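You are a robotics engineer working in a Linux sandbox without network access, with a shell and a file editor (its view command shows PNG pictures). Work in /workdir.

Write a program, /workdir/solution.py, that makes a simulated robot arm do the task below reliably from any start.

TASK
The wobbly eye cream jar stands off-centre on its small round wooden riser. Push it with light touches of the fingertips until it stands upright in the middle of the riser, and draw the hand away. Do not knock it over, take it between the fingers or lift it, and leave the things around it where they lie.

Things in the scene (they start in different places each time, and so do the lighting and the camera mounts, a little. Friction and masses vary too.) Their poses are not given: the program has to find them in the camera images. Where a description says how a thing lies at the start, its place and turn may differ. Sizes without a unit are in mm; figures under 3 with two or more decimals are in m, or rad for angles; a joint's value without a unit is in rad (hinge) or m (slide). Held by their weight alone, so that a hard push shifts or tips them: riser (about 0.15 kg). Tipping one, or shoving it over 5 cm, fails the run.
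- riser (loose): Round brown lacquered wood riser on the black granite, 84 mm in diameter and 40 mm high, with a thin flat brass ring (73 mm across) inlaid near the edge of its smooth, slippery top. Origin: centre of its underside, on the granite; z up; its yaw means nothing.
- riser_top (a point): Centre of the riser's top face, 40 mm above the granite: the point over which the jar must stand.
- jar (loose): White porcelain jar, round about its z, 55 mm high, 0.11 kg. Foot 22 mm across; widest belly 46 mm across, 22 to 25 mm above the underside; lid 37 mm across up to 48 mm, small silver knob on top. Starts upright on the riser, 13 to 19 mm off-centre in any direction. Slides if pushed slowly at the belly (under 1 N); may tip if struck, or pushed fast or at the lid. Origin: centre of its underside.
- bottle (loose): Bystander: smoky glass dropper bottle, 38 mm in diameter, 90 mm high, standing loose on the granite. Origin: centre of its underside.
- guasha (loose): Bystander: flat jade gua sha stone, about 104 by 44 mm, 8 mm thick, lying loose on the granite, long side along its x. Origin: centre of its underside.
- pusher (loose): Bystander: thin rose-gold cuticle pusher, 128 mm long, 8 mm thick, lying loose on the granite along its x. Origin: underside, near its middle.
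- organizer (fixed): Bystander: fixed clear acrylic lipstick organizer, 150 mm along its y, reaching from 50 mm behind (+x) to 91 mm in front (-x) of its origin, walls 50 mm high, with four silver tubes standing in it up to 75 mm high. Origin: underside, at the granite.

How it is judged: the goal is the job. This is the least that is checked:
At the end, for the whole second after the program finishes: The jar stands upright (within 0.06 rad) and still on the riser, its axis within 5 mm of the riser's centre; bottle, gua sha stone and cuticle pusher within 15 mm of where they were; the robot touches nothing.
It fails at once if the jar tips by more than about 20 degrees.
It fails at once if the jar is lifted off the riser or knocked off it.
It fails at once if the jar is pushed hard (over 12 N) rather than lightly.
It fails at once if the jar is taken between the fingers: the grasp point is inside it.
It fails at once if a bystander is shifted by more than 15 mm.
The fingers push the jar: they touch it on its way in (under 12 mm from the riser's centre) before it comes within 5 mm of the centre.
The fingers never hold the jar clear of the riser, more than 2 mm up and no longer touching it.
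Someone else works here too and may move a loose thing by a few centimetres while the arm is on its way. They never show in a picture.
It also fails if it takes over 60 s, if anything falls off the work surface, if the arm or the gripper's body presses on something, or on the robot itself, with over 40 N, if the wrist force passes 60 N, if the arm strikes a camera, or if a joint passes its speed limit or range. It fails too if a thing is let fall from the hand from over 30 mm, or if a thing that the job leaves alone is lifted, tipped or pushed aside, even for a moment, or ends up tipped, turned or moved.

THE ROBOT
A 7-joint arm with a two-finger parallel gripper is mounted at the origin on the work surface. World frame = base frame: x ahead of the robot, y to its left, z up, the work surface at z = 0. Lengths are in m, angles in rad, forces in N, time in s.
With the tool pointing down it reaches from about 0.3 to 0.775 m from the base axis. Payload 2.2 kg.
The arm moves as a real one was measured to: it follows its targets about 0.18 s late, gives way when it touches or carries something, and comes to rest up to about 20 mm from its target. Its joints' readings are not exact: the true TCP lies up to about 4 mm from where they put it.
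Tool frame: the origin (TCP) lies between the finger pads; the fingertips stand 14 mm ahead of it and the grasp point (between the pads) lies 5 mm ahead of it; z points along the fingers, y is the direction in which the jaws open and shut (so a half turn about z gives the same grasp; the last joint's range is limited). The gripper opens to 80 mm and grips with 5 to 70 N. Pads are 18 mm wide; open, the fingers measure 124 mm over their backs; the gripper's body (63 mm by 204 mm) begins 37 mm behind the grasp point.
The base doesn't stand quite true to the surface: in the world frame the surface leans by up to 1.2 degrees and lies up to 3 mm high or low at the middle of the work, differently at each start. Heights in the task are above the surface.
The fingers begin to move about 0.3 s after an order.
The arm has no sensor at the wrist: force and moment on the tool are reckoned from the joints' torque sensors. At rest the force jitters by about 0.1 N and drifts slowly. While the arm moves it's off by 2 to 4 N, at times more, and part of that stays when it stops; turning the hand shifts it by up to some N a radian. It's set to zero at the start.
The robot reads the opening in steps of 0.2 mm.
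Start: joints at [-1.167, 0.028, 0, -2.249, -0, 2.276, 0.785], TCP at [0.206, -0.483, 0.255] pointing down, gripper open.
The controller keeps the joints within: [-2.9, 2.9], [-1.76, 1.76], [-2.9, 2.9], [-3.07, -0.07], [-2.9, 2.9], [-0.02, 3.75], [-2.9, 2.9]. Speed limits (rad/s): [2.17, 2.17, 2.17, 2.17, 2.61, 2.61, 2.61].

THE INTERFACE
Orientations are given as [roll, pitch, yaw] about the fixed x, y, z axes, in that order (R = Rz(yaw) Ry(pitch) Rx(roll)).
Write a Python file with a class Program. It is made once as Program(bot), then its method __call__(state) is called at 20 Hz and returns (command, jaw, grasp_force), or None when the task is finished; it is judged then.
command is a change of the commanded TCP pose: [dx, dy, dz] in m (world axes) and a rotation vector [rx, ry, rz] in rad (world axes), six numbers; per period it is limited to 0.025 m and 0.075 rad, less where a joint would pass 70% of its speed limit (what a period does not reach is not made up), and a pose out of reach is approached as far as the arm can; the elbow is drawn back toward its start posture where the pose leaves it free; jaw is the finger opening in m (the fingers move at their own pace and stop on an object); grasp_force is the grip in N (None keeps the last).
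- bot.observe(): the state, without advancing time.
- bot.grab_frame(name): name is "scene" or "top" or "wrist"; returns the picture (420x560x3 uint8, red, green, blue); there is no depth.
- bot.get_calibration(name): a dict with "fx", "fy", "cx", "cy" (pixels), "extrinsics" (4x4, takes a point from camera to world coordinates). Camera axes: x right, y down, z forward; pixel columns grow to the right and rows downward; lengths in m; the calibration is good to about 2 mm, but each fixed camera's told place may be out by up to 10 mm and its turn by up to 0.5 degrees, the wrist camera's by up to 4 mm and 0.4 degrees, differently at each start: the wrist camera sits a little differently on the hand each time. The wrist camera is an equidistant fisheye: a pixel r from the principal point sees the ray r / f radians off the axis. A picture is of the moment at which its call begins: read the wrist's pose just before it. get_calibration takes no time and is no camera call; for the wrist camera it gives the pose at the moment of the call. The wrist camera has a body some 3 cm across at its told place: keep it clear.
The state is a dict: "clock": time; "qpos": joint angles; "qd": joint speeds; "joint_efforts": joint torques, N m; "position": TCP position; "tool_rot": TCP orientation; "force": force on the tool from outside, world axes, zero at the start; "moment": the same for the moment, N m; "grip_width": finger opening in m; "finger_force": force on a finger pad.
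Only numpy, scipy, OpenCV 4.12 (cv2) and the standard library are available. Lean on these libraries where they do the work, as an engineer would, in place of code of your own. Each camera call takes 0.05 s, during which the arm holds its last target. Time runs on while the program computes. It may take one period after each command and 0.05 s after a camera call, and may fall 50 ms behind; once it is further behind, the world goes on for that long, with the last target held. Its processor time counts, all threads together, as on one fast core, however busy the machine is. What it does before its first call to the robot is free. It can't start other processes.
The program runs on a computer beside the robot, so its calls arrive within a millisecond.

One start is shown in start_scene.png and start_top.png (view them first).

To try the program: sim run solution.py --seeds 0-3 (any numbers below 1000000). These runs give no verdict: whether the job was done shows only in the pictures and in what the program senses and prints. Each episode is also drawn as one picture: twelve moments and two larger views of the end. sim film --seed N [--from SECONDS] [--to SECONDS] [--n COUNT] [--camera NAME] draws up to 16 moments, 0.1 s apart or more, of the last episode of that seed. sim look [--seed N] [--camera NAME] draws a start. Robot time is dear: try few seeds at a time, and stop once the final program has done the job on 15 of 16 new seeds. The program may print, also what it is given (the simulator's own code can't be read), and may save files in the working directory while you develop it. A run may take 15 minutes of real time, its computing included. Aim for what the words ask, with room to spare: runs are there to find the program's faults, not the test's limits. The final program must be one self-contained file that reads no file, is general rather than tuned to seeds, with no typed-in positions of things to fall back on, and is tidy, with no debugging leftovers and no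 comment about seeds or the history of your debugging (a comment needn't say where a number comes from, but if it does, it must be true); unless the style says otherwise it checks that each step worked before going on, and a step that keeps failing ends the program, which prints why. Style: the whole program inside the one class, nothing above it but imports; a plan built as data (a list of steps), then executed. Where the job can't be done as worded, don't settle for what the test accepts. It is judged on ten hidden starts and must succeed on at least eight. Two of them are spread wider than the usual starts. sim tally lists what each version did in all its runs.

View /workdir/start_scene.png

View /workdir/start_top.png

```bash
cd /workdir; ls -la; sim --help; sim run --help; sim look --help; sim film --help; nproc; python3 -c "import cv2,scipy;print(cv2.__version__,scipy.__version__)"
```

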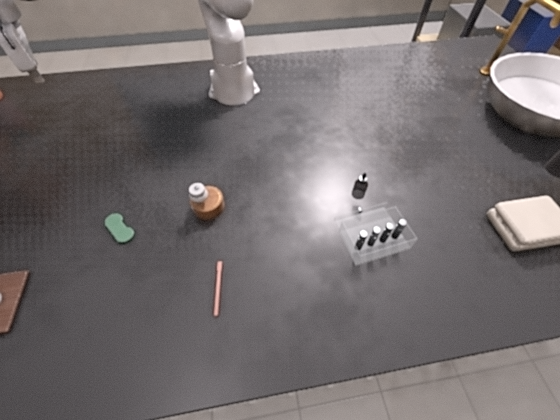

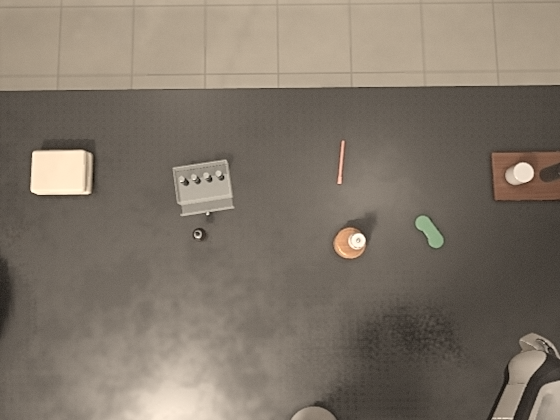

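```text
total 592
drwxr-xr-x  3 agent agent   4096 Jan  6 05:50 .
drwxr-xr-x 23 root  root    4096 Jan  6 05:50 ..
drwxr-xr-x  2 agent agent   4096 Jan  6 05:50 pics
-rw-r--r--  1 agent agent 308230 Jan  1  1970 start_scene.png
-rw-r--r--  1 agent agent 278748 Jan  1  1970 start_top.png
usage: sim [-h] {run,look,film,tally} ...

positional arguments:
  {run,look,film,tally}

options:
  -h, --help            show this help message and exit
usage: sim run [-h] [--seeds SEEDS] [--film] program

positional arguments:
  program

options:
  -h, --help     show this help message and exit
  --seeds SEEDS
  --film
usage: sim look [-h] [--seed SEED] [--camera CAMERA]

options:
  -h, --help       show this help message and exit
  --seed SEED
  --camera CAMERA
usage: sim film [-h] [--seed SEED] [--from START] [--to STOP] [--n N]
                [--camera CAMERA]

options:
  -h, --help       show this help message and exit
  --seed SEED
  --from START
  --to STOP
  --n N
  --camera CAMERA
4
4.12.0 1.16.1
```

```bash
cd /workdir; for s in 1 2 3 4 5 6; do sim look --seed $s --camera top; done; sim look --seed 1 --camera wrist; sim look --seed 1 --camera scene; ls pics; sim tally
```

```text
picture: /workdir/pics/look_1.png
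picture: /workdir/pics/look_2.png
picture: /workdir/pics/look_3.png
picture: /workdir/pics/look_4.png
picture: /workdir/pics/look_5.png
picture: /workdir/pics/look_6.png
picture: /workdir/pics/look_7.png
picture: /workdir/pics/look_8.png
look_1.png
look_2.png
look_3.png
look_4.png
look_5.png
look_6.png
look_7.png
look_8.png
no runs yet
```

```bash
cd /workdir; python3 -c "
import cv2,numpy as np
I=[cv2.imread(f'pics/look_{i}.png') for i in range(1,9)];print([i.shape for i in I])
I=[cv2.resize(i,(560,420)) for i in I]+[np.zeros((420,560,3),np.uint8)]
cv2.imwrite('m.png',np.vstack([np.hstack(I[k:k+3]) for k in (0,3,6)]))"
```

View /workdir/m.png

```text
[(420, 560, 3), (420, 560, 3), (420, 560, 3), (420, 560, 3), (420, 560, 3), (420, 560, 3), (420, 560, 3), (420, 560, 3)]
```

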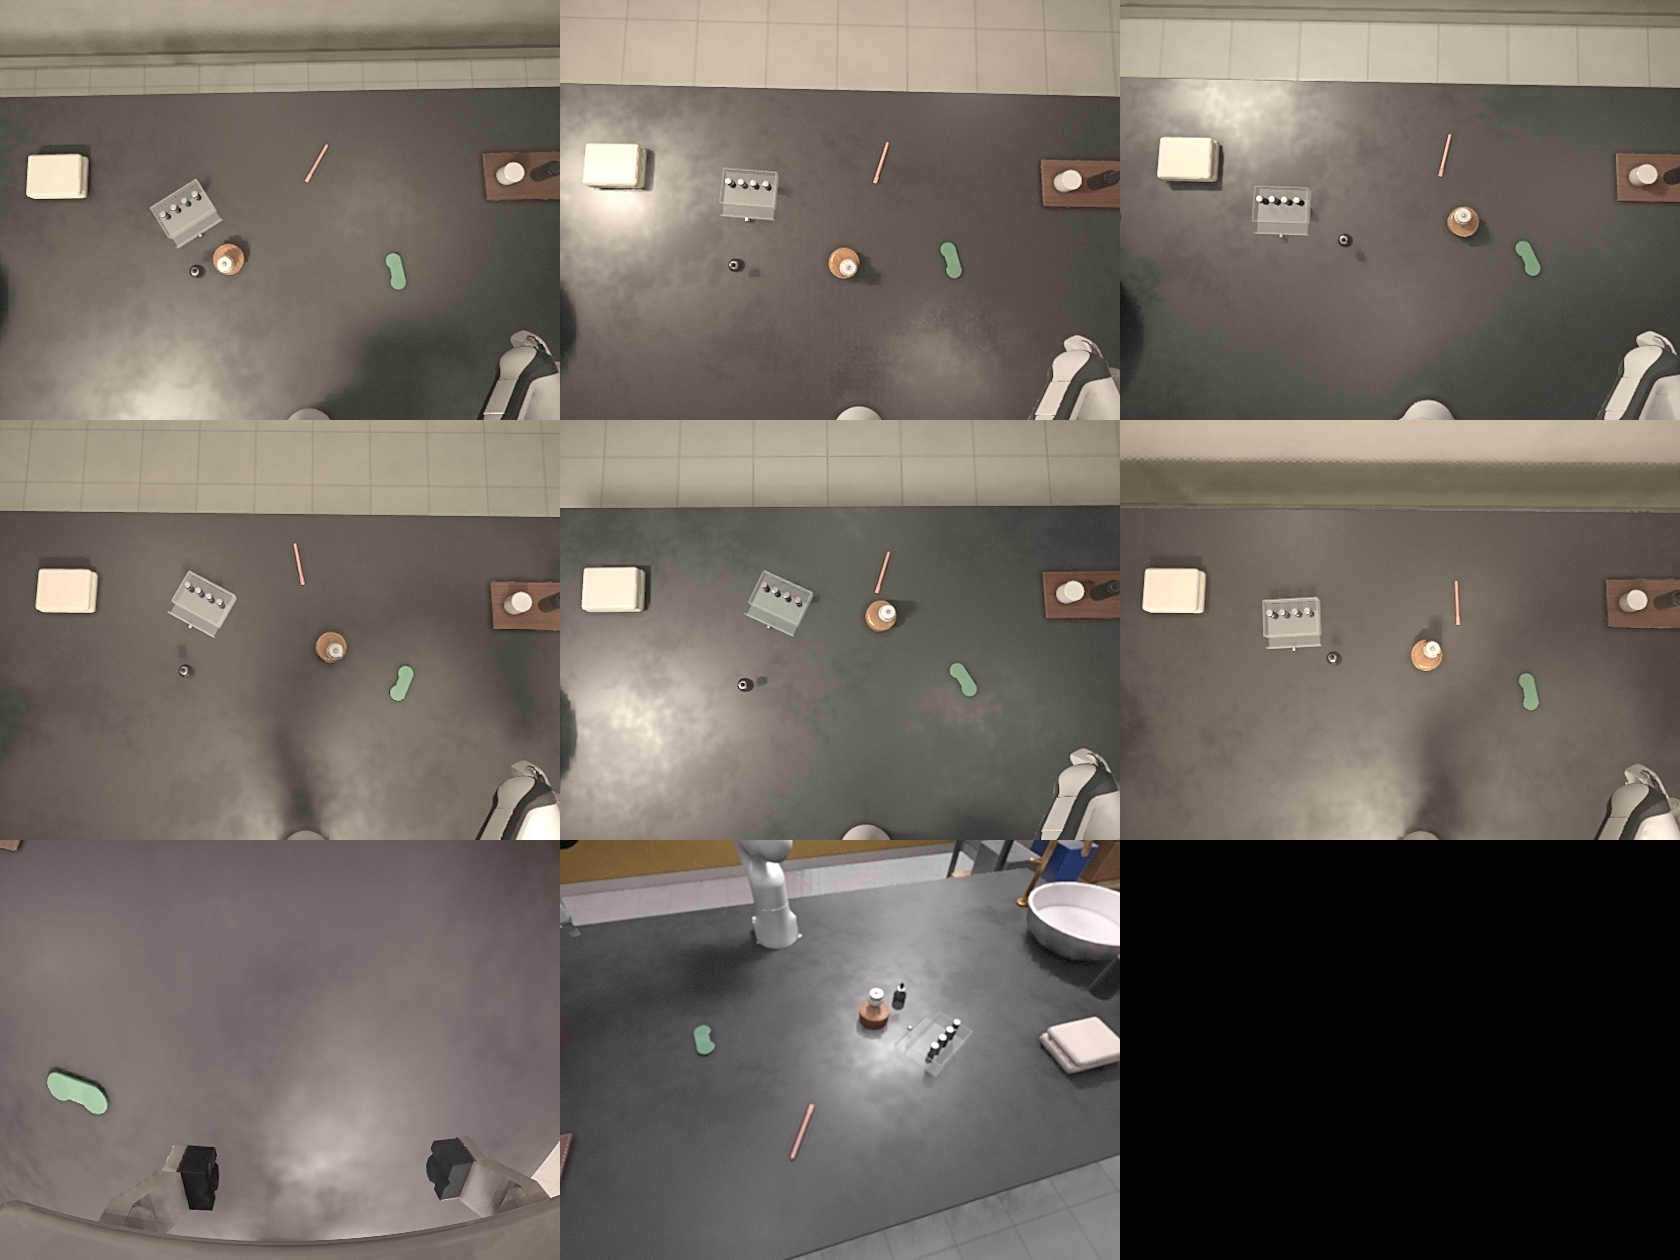

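```bash
cd /workdir; mkdir -p d; cat > ex1.py <<'E'
import numpy as np, cv2, pickle, time
from scipy.spatial.transform import Rotation as Ro
class Program:
    def __init__(s,bot):
        s.bot=bot; s.log=[]; s.pics=[]; s.g=s.run(); s.jaw=0.08
    def __call__(s,st):
        s.st=st
        try: c=next(s.g)
        except StopIteration:
            pickle.dump((s.log,s.pics),open('d/ex1_%d.pkl'%(time.time()%100000),'wb')); return None
        s.log.append((st,s.p.copy(),s.R.copy()))
        return c,s.jaw,20
    def snap(s,names=('wrist',)):
        for n in names:
            st=s.bot.observe(); c=s.bot.get_calibration(n); s.pics.append((n,st,c,s.bot.grab_frame(n)))
    def go(s,p,R=None,v=.25,wait=20):
        R=s.R if R is None else R
        p0=s.p.copy();R0=s.R.copy(); rv=Ro.from_matrix(R@R0.T).as_rotvec()
        n=int(max(np.linalg.norm(p-p0)/v,np.linalg.norm(rv)/.8)*1.5*20)+1
        a0=0
        for i in range(1,n+1):
            u=i/n;a=u*u*(3-2*u); d=a-a0;a0=a
            s.p=s.p+d*(p-p0); s.R=Ro.from_rotvec(rv*d).as_matrix()@s.R
            yield np.r_[d*(p-p0),d*rv]
        for i in range(wait): yield np.zeros(6)
        print(round(s.st['clock'],2),s.p.round(4),(1000*(s.st['position']-s.p)).round(1),np.round(s.st['tool_rot'],3),np.round(s.st['force'],2))
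    def run(s):
        print(s.st)
        s.p=np.array(s.st['position']); s.R=Ro.from_euler('xyz',s.st['tool_rot']).as_matrix()
        for n in('top','scene','wrist'): print(n,s.bot.get_calibration(n))
        s.snap(('top','scene','wrist'))
        _,_,c,im=s.pics[0]
        h=cv2.cvtColor(im,cv2.COLOR_RGB2HSV)
        m=((h[...,0]<20)&(h[...,1]>90)&(h[...,2]>90)).astype(np.uint8); m[:,470:]=0; m[:110]=0
        m=cv2.morphologyEx(m,cv2.MORPH_CLOSE,np.ones((5,5)))
        n,l,stt,ce=cv2.connectedComponentsWithStats(m); k=1+np.argmax(stt[1:,4]); u=stt[k,:2]+stt[k,2:4]/2
        E=np.array(c['extrinsics']); r=E[:3,:3]@[(u[0]-c['cx'])/c['fx'],(u[1]-c['cy'])/c['fy'],1]; P=E[:3,3]+r*(0.04-E[2,3])/r[2]
        print(P)
        s.jaw=0
        Rz=lambda y:Ro.from_euler('xyz',[np.pi,0,y]).as_matrix()
        yield from s.go(np.r_[P[:2],.22],Rz(0)); s.snap(('top','scene','wrist'))
        yield from s.go(np.r_[P[:2],.15]); s.snap()
        yield from s.go(np.r_[P[:2]+[-.05,0],.15]); s.snap()
        for d in ([.01,0],[0,.01],[-.01,0],[0,-.01]):
            yield from s.go(s.p+np.r_[d,0],v=.01); s.snap()
        yield from s.go(np.r_[P[:2]+[0,-.05],.15],Rz(np.pi/2)); s.snap()
        yield from s.go(np.r_[P[:2]+[0,.05],.15],Rz(-np.pi/2)); s.snap()
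        yield from s.go(np.r_[P[:2]+[0,.07],.15]); s.snap()
        yield from s.go(np.r_[P[:2]+[0,.07],.09],v=.06); s.snap(('top','scene','wrist'))
        yield from s.go(s.p+[0,-.01,0],v=.01); s.snap()
        yield from s.go(s.p+[0,0,.1],v=.1); s.snap()
E
sim run ex1.py --seeds 2
```

```text
seed 2: ran (39.4 s)
  peaks (forces smoothed over 0.04 s; joint_speed as a share of its limit): {'wrist_N': 1.44, 'joint_speed': 0.7}
  printed:
    {'clock': 0.0, 'qpos': array([-1.16709616e+00,  2.77164013e-02,  1.02084896e-04, -2.25250580e+00,
           -2.14846858e-06,  2.27660491e+00,  7.85400706e-01]), 'qd': array([ 0.00144245,  0.00035768,  0.00153366, -0.00218619,  0.00096775,
            0.00067807,  0.00031687]), 'joint_efforts': array([-2.58576955e-01, -2.91910581e+01, -2.26269322e-01,  2.15917645e+01,
            4.84335337e-01,  2.45507650e+00,  2.49816363e-02]), 'position': array([ 0.20572233, -0.48146695,  0.25313413]), 'tool_rot': array([-3.14159147,  0.00361729, -1.16699641]), 'force': array([0., 0., 0.]), 'moment': array([ 0.00090878,  0.00474117, -0.00258222]), 'finger_force': 0.0, 'grip_width': 0.08058499999999999}
    top {'fx': 460.8169416991657, 'fy': 460.8169416991657, 'cx': 277.93636043962636, 'cy': 208.22172757086625, 'extrinsics': array([[ 0.01379449, -0.98965728,  0.14278721,  0.43344857],
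           [-0.99985577, -0.01506733, -0.0078368 ,  0.07754661],
           [ 0.00990717, -0.14265851, -0.98972238,  1.32179035],
           [ 0.        ,  0.        ,  0.        ,  1.        ]])}
    scene {'fx': 293.17244925774736, 'fy': 293.17244925774736, 'cx': 282.8229531486798, 'cy': 211.01746494464922, 'extrinsics': array([[ 0.16389802,  0.81672646, -0.55325883,  1.01596117],
           [ 0.98645972, -0.13234522,  0.09686054, -0.0030862 ],
           [ 0.0058874 , -0.5616428 , -0.82735887,  0.64936983],
           [ 0.        ,  0.        ,  0.        ,  1.        ]])}
    wrist {'fx': 325.19226210127806, 'fy': 325.19226210127806, 'cx': 283.02896533844216, 'cy': 209.04566909539864, 'extrinsics': array([[-9.19491226e-01, -3.68327129e-01, -1.37371802e-01,
             2.52219504e-01],
           [-3.93109851e-01,  8.60873294e-01,  3.23050797e-01,
            -5.43878228e-01],
           [-7.28656782e-04,  3.51044582e-01, -9.36358463e-01,
             3.31527370e-01],
           [ 0.00000000e+00,  0.00000000e+00,  0.00000000e+00,
             1.00000000e+00]])}
    [0.46705324 0.04993017 0.04      ]
    4.75 [0.4671 0.0499 0.22  ] [-7.6 -1.4 -1.1] [-3.132e+00  1.000e-03  1.200e-02] [0.35 0.66 2.82]
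    6.35 [0.4671 0.0499 0.15  ] [-4.1 -1.1 -6.4] [-3.132  0.011  0.013] [-0.69  1.35  2.1 ]
    7.7 [0.4171 0.0499 0.15  ] [ 2.8 -2.6 -4.7] [3.135 0.012 0.022] [-0.2   2.24 -0.03]
    10.3 [0.4271 0.0499 0.15  ] [-5.3 -3.4 -3.7] [3.136 0.006 0.019] [-0.99  1.35 -0.13]
    12.9 [0.4271 0.0599 0.15  ] [-5.5 -3.7 -3.1] [3.136 0.004 0.021] [ 0.42 -1.33  0.76]
    15.5 [0.4171 0.0599 0.15  ] [ 2.9 -2.5 -4. ] [3.136 0.007 0.021] [ 1.5  -0.23  0.88]
    18.1 [0.4171 0.0499 0.15  ] [ 2.9  0.1 -4.7] [3.136 0.009 0.004] [0.79 1.65 0.08]
    22.1 [ 4.671e-01 -1.000e-04  1.500e-01] [-5.4  0.1 -1.4] [3.127 0.006 1.557] [-3.78  3.27 -1.03]
    29.05 [0.4671 0.0999 0.15  ] [-6.9 -2.8 -6.9] [ 3.14  -0.017 -1.757] [-0.07 -3.41  0.28]
    30.25 [0.4671 0.1199 0.15  ] [-6.8 -6.3 -4.5] [-3.139 -0.013 -1.725] [-1.91 -3.11  0.66]
    32.8 [0.4671 0.1199 0.09  ] [ -8.9 -10.2  -0.9] [ 3.123 -0.023 -1.705] [-0.75 -0.35  0.32]
    35.45 [0.4671 0.1099 0.09  ] [-7.2 -5.9 -2.2] [ 3.125 -0.027 -1.713] [-0.33 -0.19 -1.1 ]
    38.05 [0.4671 0.1099 0.19  ] [ 1.1 -5.4 -7. ] [-3.123 -0.026 -1.735] [ 0.66 -1.11 -0.78]
seed 2 drawn, picture: /workdir/pics/film_1_2.png
1 run
```

```bash
cd /workdir; cat > v1.py <<'E'
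import pickle,glob,cv2,numpy as np
from scipy.spatial.transform import Rotation as Ro
log,pics=pickle.load(open(glob.glob('d/ex1*')[0],'rb'))
I=[p[3][...,::-1] for p in pics[3:]]
print(len(I))
I=I[:2]+I[2:5]+I[8:]
while len(I)%3: I.append(I[0]*0)
cv2.imwrite('m.png',np.vstack([np.hstack(I[k:k+3]) for k in range(0,len(I),3)]))
n,st,c,_=pics[5]; R=Ro.from_euler('xyz',st['tool_rot']).as_matrix(); E=c['extrinsics']
print(R.T@E[:3,:3],R.T@(E[:3,3]-st['position']))
try:
  import matplotlib; matplotlib.use('Agg'); import matplotlib.pyplot as P
  t=np.array([l[0]['clock'] for l in log]);p=np.array([l[0]['position'] for l in log]);c=np.array([l[1] for l in log])
  f,a=P.subplots(3,figsize=(14,9)); k=(t>7)&(t<18.5)
  for i in range(3):a[i].plot(t[k],p[k,i],t[k],c[k,i])
  P.savefig('p.png')
except Exception as e: print(e)
E
python3 v1.py
```

View /workdir/m.png

```text
17
[[ 2.24762924e-04 -9.37621967e-01 -3.47656435e-01]
 [ 9.99999713e-01  4.62283937e-04 -6.00261331e-04]
 [ 7.23534195e-04 -3.47656200e-01  9.37621802e-01]] [ 0.0753766  -0.01823921 -0.0786644 ]
No module named 'matplotlib'
```

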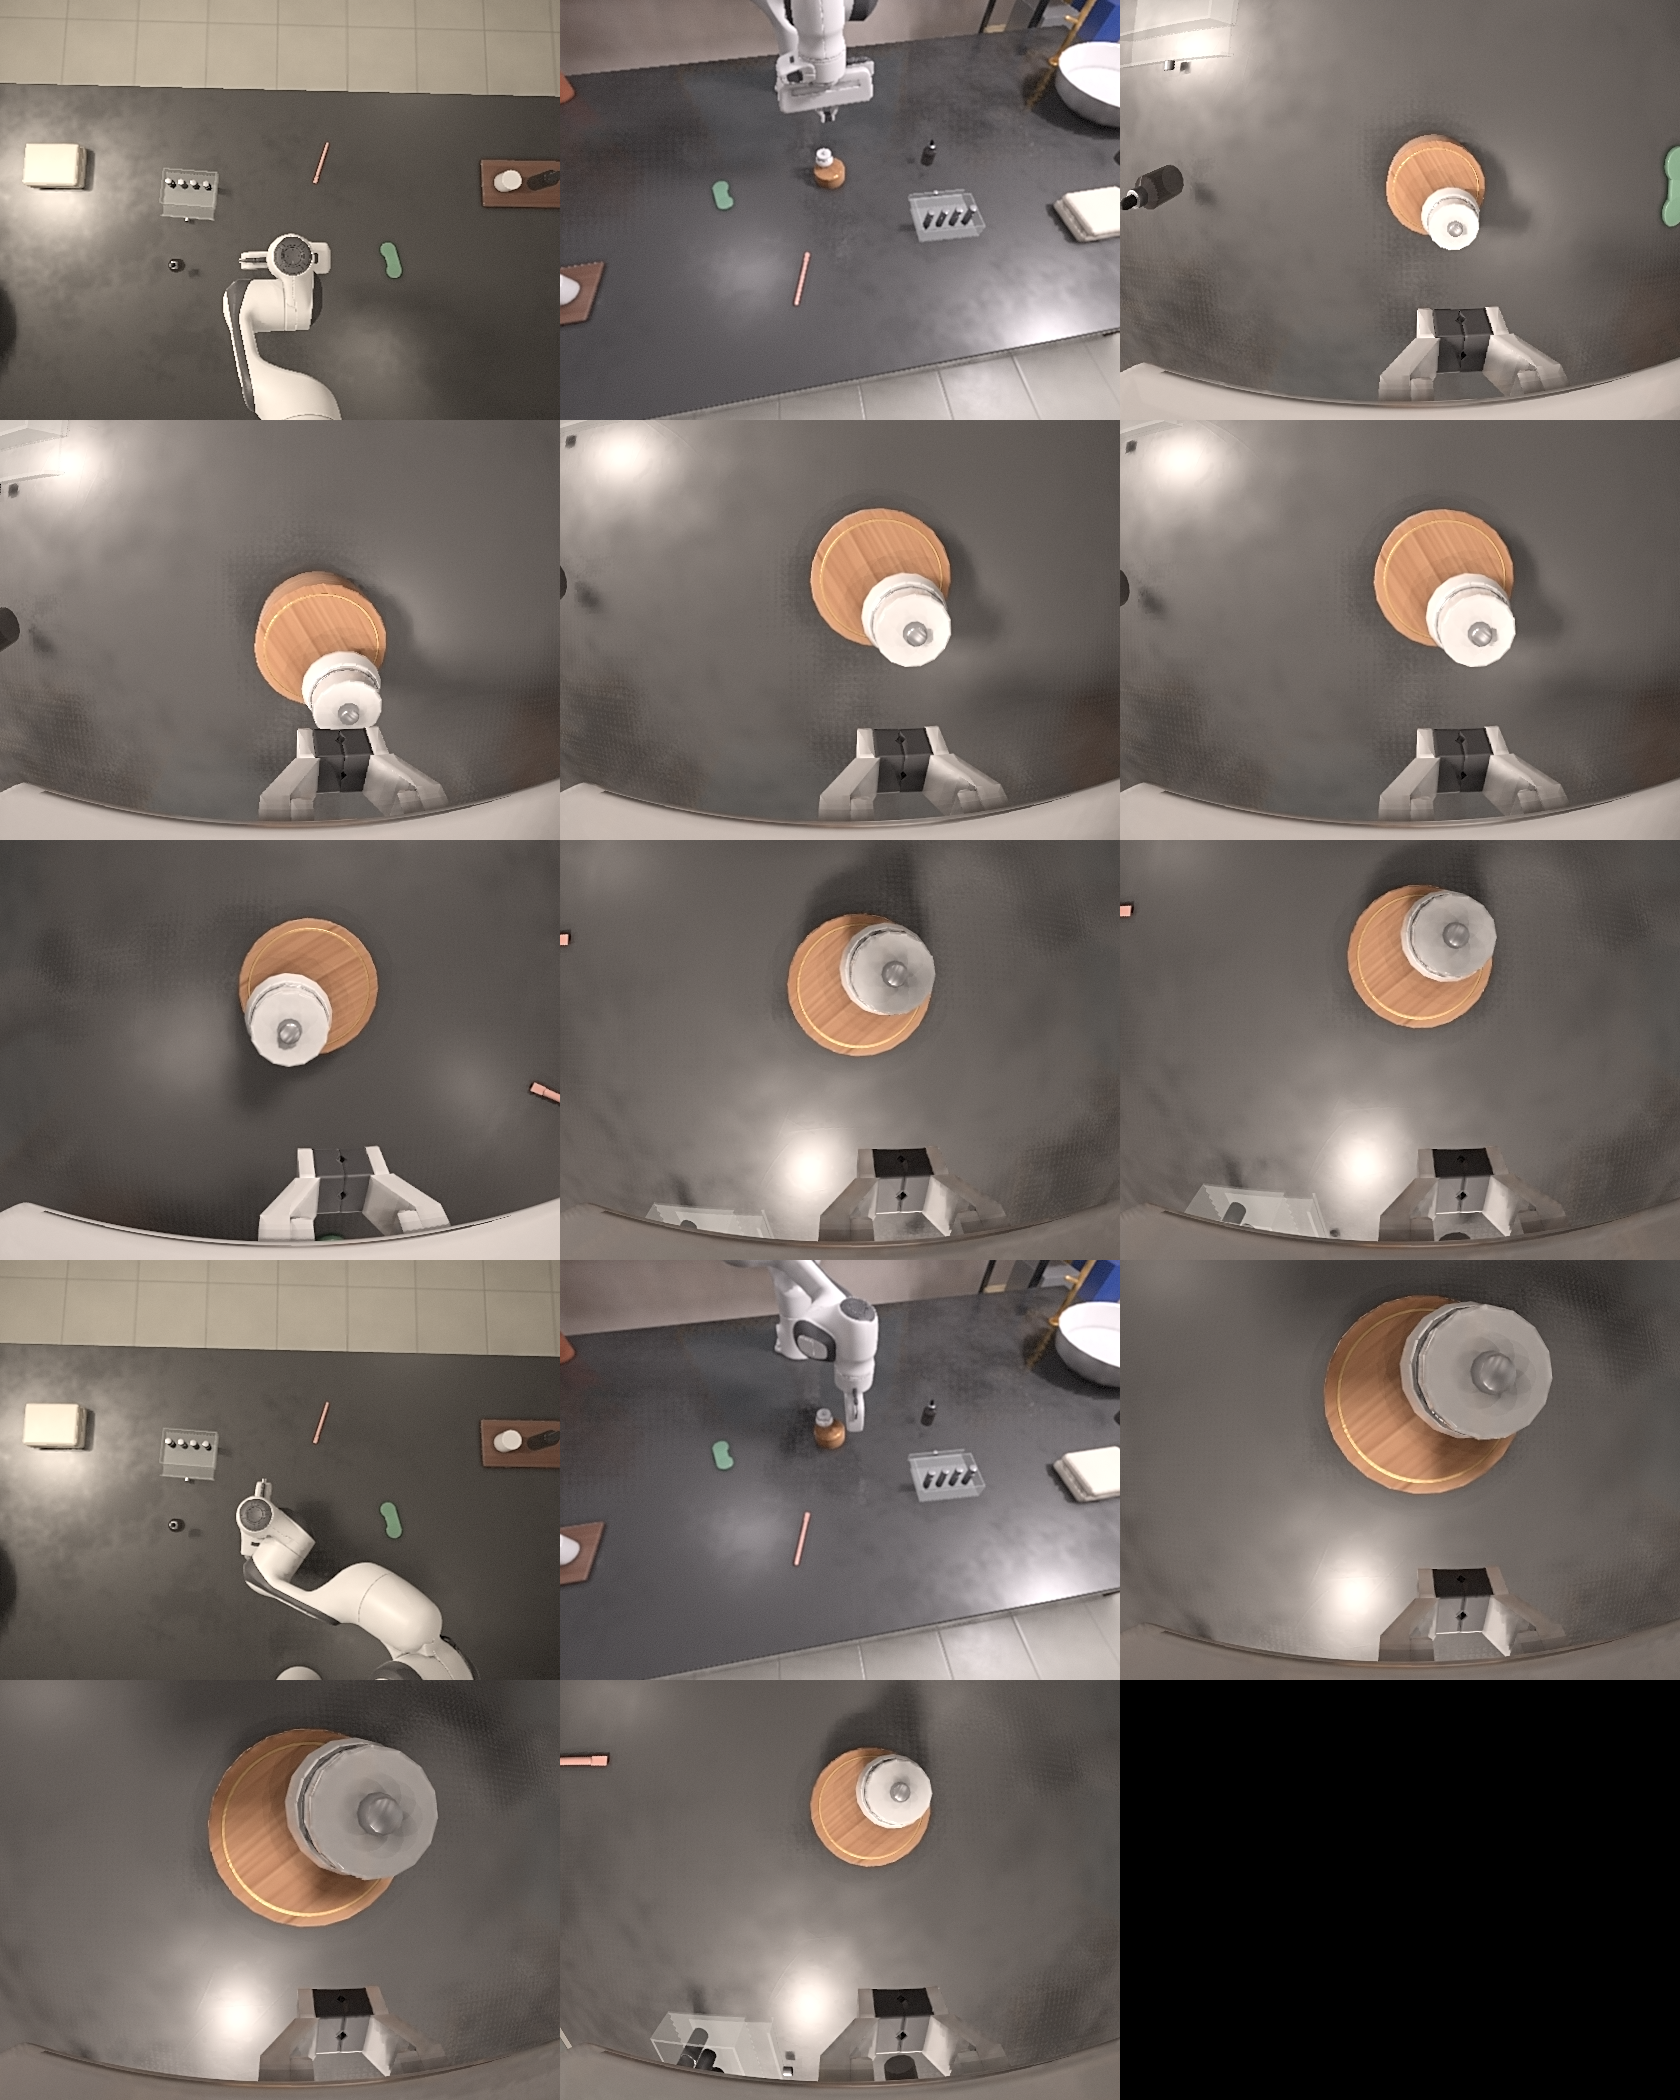

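```bash
cd /workdir; cat > v2.py <<'E'
import pickle,glob,cv2,numpy as np
np.set_printoptions(suppress=True,linewidth=200,precision=3)
log,pics=pickle.load(open(glob.glob('d/ex1*')[0],'rb'))
for st,p,R in log[::3]:
    if 7.6<st['clock']<18.2 or 30<st['clock']<35.5: print('%.2f'%st['clock'],(p*1000).round(1),(st['position']*1000).round(1),(st['qpos']*1000).round(0),st['tool_rot'])
for st,p,R in log[::10]:
    if 22<st['clock']<30: print(st['clock'],st['qpos'])
def crop(i,x,y,s): return cv2.resize(pics[i][3][y-s:y+s,x-s:x+s,::-1],(700,700),interpolation=cv2.INTER_CUBIC)
cv2.imwrite('m.png',np.vstack([np.hstack([crop(6,330,250,110),crop(18,330,150,130)]),np.hstack([crop(12,310,160,100),crop(18,345,330,90)])]))
E
python3 v2.py
```

View /workdir/m.png

```text
7.70 [417.1  49.9 150. ] [419.9  47.4 145.3] [    4.    -6.   109. -2648.    -9.  2629.   885.] [3.135 0.012 0.022]
7.90 [417.5  49.9 150. ] [419.9  47.4 145.3] [   10.    -6.   103. -2648.    -9.  2629.   885.] [3.135 0.012 0.022]
8.05 [418.4  49.9 150. ] [419.9  47.3 145.3] [   15.    -6.    98. -2648.    -9.  2629.   885.] [3.135 0.012 0.022]
8.20 [419.5  49.9 150. ] [419.9  47.3 145.3] [   19.    -6.    94. -2648.    -9.  2630.   885.] [3.135 0.012 0.021]
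8.35 [420.9  49.9 150. ] [420.   47.2 145.4] [   23.    -6.    89. -2648.    -9.  2630.   885.] [3.136 0.011 0.021]
8.50 [422.3  49.9 150. ] [420.2  47.1 145.4] [   28.    -6.    85. -2648.    -9.  2631.   885.] [3.136 0.011 0.021]
8.65 [423.7  49.9 150. ] [420.4  46.9 145.5] [   31.    -6.    81. -2648.    -9.  2631.   885.] [3.136 0.01  0.02 ]
8.80 [425.   49.9 150. ] [420.5  46.8 145.5] [   35.    -6.    77. -2648.    -9.  2632.   885.] [3.136 0.009 0.02 ]
8.95 [426.1  49.9 150. ] [420.7  46.7 145.6] [   38.    -6.    73. -2648.    -9.  2633.   885.] [3.136 0.008 0.02 ]
9.10 [426.8  49.9 150. ] [420.8  46.6 145.7] [   41.    -6.    70. -2648.    -9.  2633.   885.] [3.136 0.008 0.02 ]
9.25 [427.1  49.9 150. ] [421.2  46.5 145.9] [   44.    -6.    66. -2647.    -9.  2634.   885.] [3.136 0.007 0.019]
9.40 [427.1  49.9 150. ] [421.6  46.5 146.2] [   47.    -6.    63. -2646.    -9.  2634.   885.] [3.136 0.006 0.019]
9.55 [427.1  49.9 150. ] [421.7  46.5 146.3] [   50.    -6.    60. -2646.    -9.  2634.   885.] [3.136 0.006 0.019]
9.70 [427.1  49.9 150. ] [421.7  46.6 146.3] [   53.    -6.    58. -2646.    -9.  2634.   885.] [3.136 0.006 0.019]
9.85 [427.1  49.9 150. ] [421.7  46.6 146.3] [   55.    -6.    55. -2646.    -9.  2634.   885.] [3.136 0.006 0.019]
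10.00 [427.1  49.9 150. ] [421.7  46.6 146.3] [   58.    -6.    53. -2646.    -9.  2634.   885.] [3.136 0.006 0.019]
10.15 [427.1  49.9 150. ] [421.7  46.6 146.3] [   60.    -6.    51. -2646.    -9.  2634.   885.] [3.136 0.006 0.019]
10.30 [427.1  50.  150. ] [421.7  46.6 146.3] [   62.    -6.    49. -2646.    -9.  2634.   885.] [3.136 0.006 0.019]
10.50 [427.1  50.4 150. ] [421.7  46.6 146.3] [   64.    -6.    46. -2646.    -9.  2634.   885.] [3.136 0.006 0.019]
10.65 [427.1  51.2 150. ] [421.7  46.7 146.3] [   66.    -6.    45. -2646.    -9.  2634.   885.] [3.136 0.006 0.02 ]
10.80 [427.1  52.4 150. ] [421.7  47.2 146.3] [   69.    -6.    44. -2646.    -9.  2634.   885.] [3.136 0.006 0.021]
10.95 [427.1  53.7 150. ] [421.7  48.2 146.4] [   71.    -6.    43. -2646.    -9.  2634.   887.] [3.136 0.006 0.021]
11.10 [427.1  55.2 150. ] [421.6  49.5 146.5] [   75.    -6.    43. -2645.    -9.  2634.   890.] [3.136 0.005 0.021]
11.25 [427.1  56.6 150. ] [421.6  50.9 146.5] [   78.    -6.    43. -2645.    -9.  2634.   893.] [3.136 0.005 0.021]
11.40 [427.1  57.9 150. ] [421.6  52.4 146.6] [   82.    -6.    43. -2645.    -9.  2634.   896.] [3.136 0.005 0.021]
11.55 [427.1  59.  150. ] [421.5  53.7 146.7] [   85.    -6.    42. -2645.    -9.  2634.   900.] [3.136 0.005 0.021]
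11.70 [427.1  59.7 150. ] [421.5  54.9 146.8] [   88.    -6.    42. -2644.    -9.  2634.   902.] [3.136 0.004 0.021]
11.85 [427.1  59.9 150. ] [421.5  55.8 146.9] [   91.    -6.    42. -2644.    -9.  2634.   904.] [3.136 0.004 0.021]
12.00 [427.1  59.9 150. ] [421.5  56.3 146.9] [   93.    -6.    40. -2644.    -9.  2634.   906.] [3.136 0.004 0.021]
12.15 [427.1  59.9 150. ] [421.5  56.4 146.9] [   95.    -6.    39. -2644.    -9.  2634.   906.] [3.136 0.004 0.021]
12.30 [427.1  59.9 150. ] [421.5  56.3 146.9] [   96.    -6.    37. -2644.    -9.  2634.   906.] [3.136 0.004 0.021]
12.45 [427.1  59.9 150. ] [421.5  56.3 146.9] [   97.    -6.    36. -2644.    -9.  2634.   906.] [3.136 0.004 0.021]
12.60 [427.1  59.9 150. ] [421.5  56.3 146.9] [   99.    -6.    35. -2644.    -9.  2634.   906.] [3.136 0.004 0.021]
12.75 [427.1  59.9 150. ] [421.5  56.3 146.9] [  100.    -6.    33. -2644.    -9.  2634.   906.] [3.136 0.004 0.021]
12.90 [427.   59.9 150. ] [421.5  56.3 146.9] [  101.    -6.    32. -2644.    -9.  2634.   906.] [3.136 0.004 0.021]
13.10 [426.6  59.9 150. ] [421.5  56.3 146.9] [  102.    -6.    31. -2644.    -9.  2634.   906.] [3.136 0.004 0.021]
13.25 [425.8  59.9 150. ] [421.5  56.3 146.9] [  103.    -6.    30. -2644.    -9.  2634.   906.] [3.136 0.004 0.021]
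13.40 [424.6  59.9 150. ] [421.5  56.4 146.9] [  104.    -6.    29. -2644.    -9.  2634.   906.] [3.136 0.004 0.021]
13.55 [423.3  59.9 150. ] [421.5  56.5 146.9] [  106.    -6.    28. -2644.    -9.  2634.   906.] [3.136 0.004 0.021]
13.70 [421.8  59.9 150. ] [421.5  56.7 146.9] [  107.    -6.    27. -2644.    -9.  2634.   907.] [3.136 0.004 0.021]
13.85 [420.4  59.9 150. ] [421.4  56.9 146.9] [  108.    -6.    27. -2644.    -9.  2634.   907.] [3.136 0.004 0.021]
14.00 [419.1  59.9 150. ] [421.4  57.  146.9] [  109.    -6.    26. -2644.    -9.  2634.   907.] [3.136 0.004 0.021]
14.15 [418.   59.9 150. ] [421.4  57.2 146.9] [  110.    -6.    26. -2644.    -9.  2634.   908.] [3.136 0.004 0.021]
14.30 [417.3  59.9 150. ] [421.2  57.4 146.8] [  111.    -6.    25. -2644.    -9.  2634.   908.] [3.136 0.004 0.021]
14.45 [417.1  59.9 150. ] [420.6  57.4 146.4] [  112.    -6.    24. -2646.    -9.  2634.   908.] [3.136 0.006 0.021]
14.60 [417.1  59.9 150. ] [420.1  57.4 146.1] [  113.    -6.    24. -2646.    -9.  2634.   909.] [3.136 0.006 0.021]
14.75 [417.1  59.9 150. ] [420.   57.4 146. ] [  113.    -6.    23. -2647.    -9.  2634.   909.] [3.136 0.007 0.021]
14.90 [417.1  59.9 150. ] [420.   57.4 146. ] [  114.    -6.    22. -2647.    -9.  2634.   909.] [3.136 0.007 0.021]
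15.05 [417.1  59.9 150. ] [420.   57.4 146. ] [  115.    -6.    22. -2647.    -9.  2634.   909.] [3.136 0.007 0.021]
15.20 [417.1  59.9 150. ] [420.   57.4 146. ] [  115.    -6.    21. -2647.    -9.  2634.   909.] [3.136 0.007 0.021]
15.35 [417.1  59.9 150. ] [420.   57.4 146. ] [  116.    -6.    21. -2647.    -9.  2634.   909.] [3.136 0.007 0.021]
15.50 [417.1  59.9 150. ] [420.   57.4 146. ] [  116.    -6.    20. -2647.    -9.  2634.   909.] [3.136 0.007 0.021]
15.70 [417.1  59.5 150. ] [420.   57.4 146. ] [  117.    -6.    19. -2647.    -9.  2634.   909.] [3.136 0.007 0.021]
15.85 [417.1  58.6 150. ] [420.   57.2 146. ] [  117.    -6.    19. -2647.    -9.  2634.   909.] [3.136 0.007 0.021]
16.00 [417.1  57.5 150. ] [420.   56.7 146. ] [  117.    -6.    18. -2647.    -9.  2634.   909.] [3.136 0.007 0.02 ]
16.15 [417.1  56.1 150. ] [420.   55.9 145.9] [  117.    -6.    16. -2647.    -9.  2634.   909.] [3.136 0.007 0.018]
16.30 [417.1  54.7 150. ] [420.   55.  145.8] [  117.    -6.    14. -2647.    -9.  2634.   909.] [3.136 0.007 0.015]
16.45 [417.1  53.3 150. ] [420.   53.9 145.7] [  117.    -6.    11. -2648.    -9.  2634.   909.] [3.136 0.008 0.013]
16.60 [417.1  52.  150. ] [420.   52.9 145.6] [  117.    -6.     9. -2648.    -9.  2634.   909.] [3.136 0.008 0.011]
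16.75 [417.1  50.9 150. ] [420.   51.9 145.5] [  117.    -6.     6. -2648.    -9.  2634.   909.] [3.136 0.008 0.008]
16.90 [417.1  50.2 150. ] [420.   51.1 145.4] [  117.    -6.     4. -2648.    -9.  2634.   909.] [3.136 0.008 0.006]
17.05 [417.1  49.9 150. ] [420.   50.4 145.4] [  117.    -6.     3. -2648.    -9.  2634.   909.] [3.136 0.009 0.005]
17.20 [417.1  49.9 150. ] [419.9  50.1 145.4] [  117.    -6.     2. -2649.    -9.  2634.   909.] [3.136 0.009 0.004]
17.35 [417.1  49.9 150. ] [419.9  50.1 145.3] [  117.    -6.     2. -2649.    -9.  2634.   909.] [3.136 0.009 0.004]
17.50 [417.1  49.9 150. ] [419.9  50.1 145.3] [  117.    -6.     2. -2649.    -9.  2634.   909.] [3.136 0.009 0.004]
17.65 [417.1  49.9 150. ] [419.9  50.1 145.3] [  117.    -6.     2. -2649.    -9.  2634.   909.] [3.136 0.009 0.004]
17.80 [417.1  49.9 150. ] [419.9  50.1 145.3] [  117.    -6.     2. -2649.    -9.  2634.   909.] [3.136 0.009 0.004]
17.95 [417.1  49.9 150. ] [419.9  50.1 145.3] [  117.    -6.     2. -2649.    -9.  2634.   909.] [3.136 0.009 0.004]
18.10 [417.1  49.9 150. ] [419.9  50.1 145.3] [  117.    -6.     2. -2649.    -9.  2634.   909.] [3.136 0.009 0.004]
30.10 [467.1 119.9 150. ] [460.3 113.7 145.5] [-1183.   699.  1388. -2408.  -989.  2264. -2850.] [-3.139 -0.013 -1.725]
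30.25 [467.1 119.9 149.8] [460.3 113.7 145.5] [-1183.   699.  1388. -2408.  -989.  2264. -2850.] [-3.139 -0.013 -1.725]
30.45 [467.1 119.9 147.1] [460.3 113.7 145.5] [-1183.   699.  1388. -2408.  -989.  2264. -2850.] [-3.139 -0.013 -1.725]
30.60 [467.1 119.9 141.7] [460.3 113.5 145.4] [-1183.   699.  1387. -2408.  -989.  2264. -2850.] [-3.139 -0.013 -1.725]
30.75 [467.1 119.9 134.4] [459.7 112.2 142.8] [-1178.   699.  1379. -2408.  -991.  2264. -2850.] [ 3.14  -0.016 -1.726]
30.90 [467.1 119.9 126. ] [458.5 110.7 136.8] [-1164.   703.  1359. -2407. -1002.  2264. -2849.] [ 3.135 -0.023 -1.72 ]
31.05 [467.1 119.9 117. ] [458.  109.7 129.2] [-1144.   711.  1332. -2404. -1018.  2267. -2849.] [ 3.131 -0.029 -1.712]
31.20 [467.1 119.9 108.3] [458.1 109.2 120.7] [-1122.   720.  1302. -2400. -1037.  2278. -2846.] [ 3.129 -0.028 -1.706]
31.35 [467.1 119.9 100.5] [458.  109.1 111.9] [-1100.   731.  1271. -2397. -1058.  2290. -2836.] [ 3.128 -0.028 -1.704]
31.50 [467.1 119.9  94.4] [457.8 109.2 103.7] [-1079.   741.  1242. -2393. -1078.  2300. -2825.] [ 3.127 -0.027 -1.704]
31.65 [467.1 119.9  90.8] [457.7 109.4  96.7] [-1062.   751.  1219. -2389. -1095.  2308. -2816.] [ 3.126 -0.026 -1.704]
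31.80 [467.1 119.9  90. ] [457.7 109.6  91.7] [-1050.   759.  1202. -2386. -1107.  2314. -2810.] [ 3.125 -0.025 -1.704]
31.95 [467.1 119.9  90. ] [457.7 109.8  89.3] [-1044.   764.  1195. -2384. -1112.  2315. -2808.] [ 3.123 -0.024 -1.704]
32.10 [467.1 119.9  90. ] [458.  109.8  89. ] [-1043.   766.  1194. -2383. -1112.  2315. -2807.] [ 3.123 -0.023 -1.705]
32.25 [467.1 119.9  90. ] [458.2 109.7  89.1] [-1043.   766.  1194. -2382. -1112.  2315. -2807.] [ 3.123 -0.023 -1.705]
32.40 [467.1 119.9  90. ] [458.2 109.7  89.1] [-1043.   766.  1194. -2382. -1112.  2315. -2807.] [ 3.123 -0.023 -1.705]
32.55 [467.1 119.9  90. ] [458.2 109.7  89.1] [-1043.   766.  1194. -2382. -1112.  2315. -2807.] [ 3.123 -0.023 -1.705]
32.70 [467.1 119.9  90. ] [458.2 109.8  89.1] [-1043.   766.  1194. -2382. -1112.  2315. -2807.] [ 3.123 -0.023 -1.705]
33.00 [467.1 119.8  90. ] [458.2 109.8  89.1] [-1043.   766.  1194. -2382. -1112.  2315. -2807.] [ 3.123 -0.023 -1.705]
33.15 [467.1 119.2  90. ] [458.2 109.8  89.1] [-1043.   766.  1194. -2382. -1112.  2315. -2807.] [ 3.124 -0.023 -1.705]
33.30 [467.1 118.2  90. ] [458.2 109.7  89.1] [-1043.   766.  1194. -2382. -1112.  2315. -2807.] [ 3.124 -0.023 -1.705]
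33.45 [467.1 116.9  90. ] [458.3 109.5  89. ] [-1043.   766.  1193. -2382. -1113.  2315. -2807.] [ 3.124 -0.024 -1.705]
33.60 [467.1 115.4  90. ] [458.5 109.   88.8] [-1043.   766.  1192. -2382. -1113.  2315. -2807.] [ 3.124 -0.024 -1.706]
33.75 [467.1 113.9  90. ] [458.7 108.4  88.5] [-1043.   766.  1191. -2381. -1114.  2315. -2807.] [ 3.124 -0.025 -1.707]
33.90 [467.1 112.5  90. ] [458.9 107.7  88.2] [-1043.   766.  1190. -2381. -1114.  2315. -2807.] [ 3.124 -0.025 -1.707]
34.05 [467.1 111.3  90. ] [459.  107.1  87.9] [-1043.   766.  1188. -2380. -1115.  2315. -2807.] [ 3.124 -0.026 -1.708]
34.20 [467.1 110.4  90. ] [459.3 106.2  87.8] [-1045.   766.  1188. -2380. -1115.  2315. -2807.] [ 3.124 -0.026 -1.709]
34.35 [467.1 110.   90. ] [459.6 105.1  87.8] [-1047.   766.  1188. -2380. -1116.  2315. -2807.] [ 3.124 -0.027 -1.711]
34.50 [467.1 109.9  90. ] [459.8 104.3  87.8] [-1049.   766.  1188. -2380. -1117.  2315. -2807.] [ 3.125 -0.027 -1.713]
34.65 [467.1 109.9  90. ] [459.8 104.1  87.8] [-1049.   766.  1188. -2380. -1117.  2315. -2807.] [ 3.125 -0.027 -1.713]
34.80 [467.1 109.9  90. ] [459.8 104.1  87.8] [-1049.   766.  1188. -2380. -1117.  2315. -2807.] [ 3.125 -0.027 -1.713]
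34.95 [467.1 109.9  90. ] [459.8 104.1  87.8] [-1049.   766.  1188. -2380. -1117.  2315. -2807.] [ 3.125 -0.027 -1.713]
35.10 [467.1 109.9  90. ] [459.8 104.1  87.8] [-1049.   766.  1188. -2380. -1117.  2315. -2807.] [ 3.125 -0.027 -1.713]
35.25 [467.1 109.9  90. ] [459.8 104.1  87.8] [-1049.   766.  1188. -2380. -1117.  2315. -2807.] [ 3.125 -0.027 -1.713]
35.40 [467.1 109.9  90. ] [459.8 104.1  87.8] [-1049.   766.  1188. -2380. -1117.  2315. -2807.] [ 3.125 -0.027 -1.713]
22.1 [ 0.03   0.072 -0.029 -2.538 -0.009  2.625 -0.762]
22.65 [ 0.027  0.072 -0.024 -2.538 -0.009  2.625 -0.789]
23.15 [ 0.025  0.072 -0.012 -2.538 -0.009  2.624 -0.916]
23.65 [ 0.023  0.073  0.005 -2.537 -0.009  2.622 -1.134]
24.15 [ 0.023  0.074  0.026 -2.535 -0.009  2.62  -1.421]
24.65 [ 0.023  0.076  0.05  -2.533 -0.009  2.617 -1.758]
25.15 [ 0.023  0.079  0.074 -2.529 -0.009  2.615 -2.122]
25.65 [ 0.023  0.082  0.098 -2.524 -0.009  2.613 -2.492]
26.15 [ 0.002  0.086  0.149 -2.519 -0.018  2.611 -2.831]
26.65 [-0.686  0.138  0.828 -2.516 -0.239  2.592 -2.85 ]
27.15 [-1.08   0.318  1.218 -2.484 -0.592  2.508 -2.85 ]
27.65 [-1.184  0.532  1.336 -2.444 -0.857  2.371 -2.85 ]
28.15 [-1.218  0.681  1.383 -2.419 -0.984  2.272 -2.85 ]
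28.65 [-1.22   0.695  1.386 -2.417 -0.989  2.267 -2.85 ]
29.2 [-1.22   0.695  1.386 -2.417 -0.989  2.267 -2.85 ]
29.7 [-1.183  0.699  1.388 -2.409 -0.989  2.265 -2.85 ]
```

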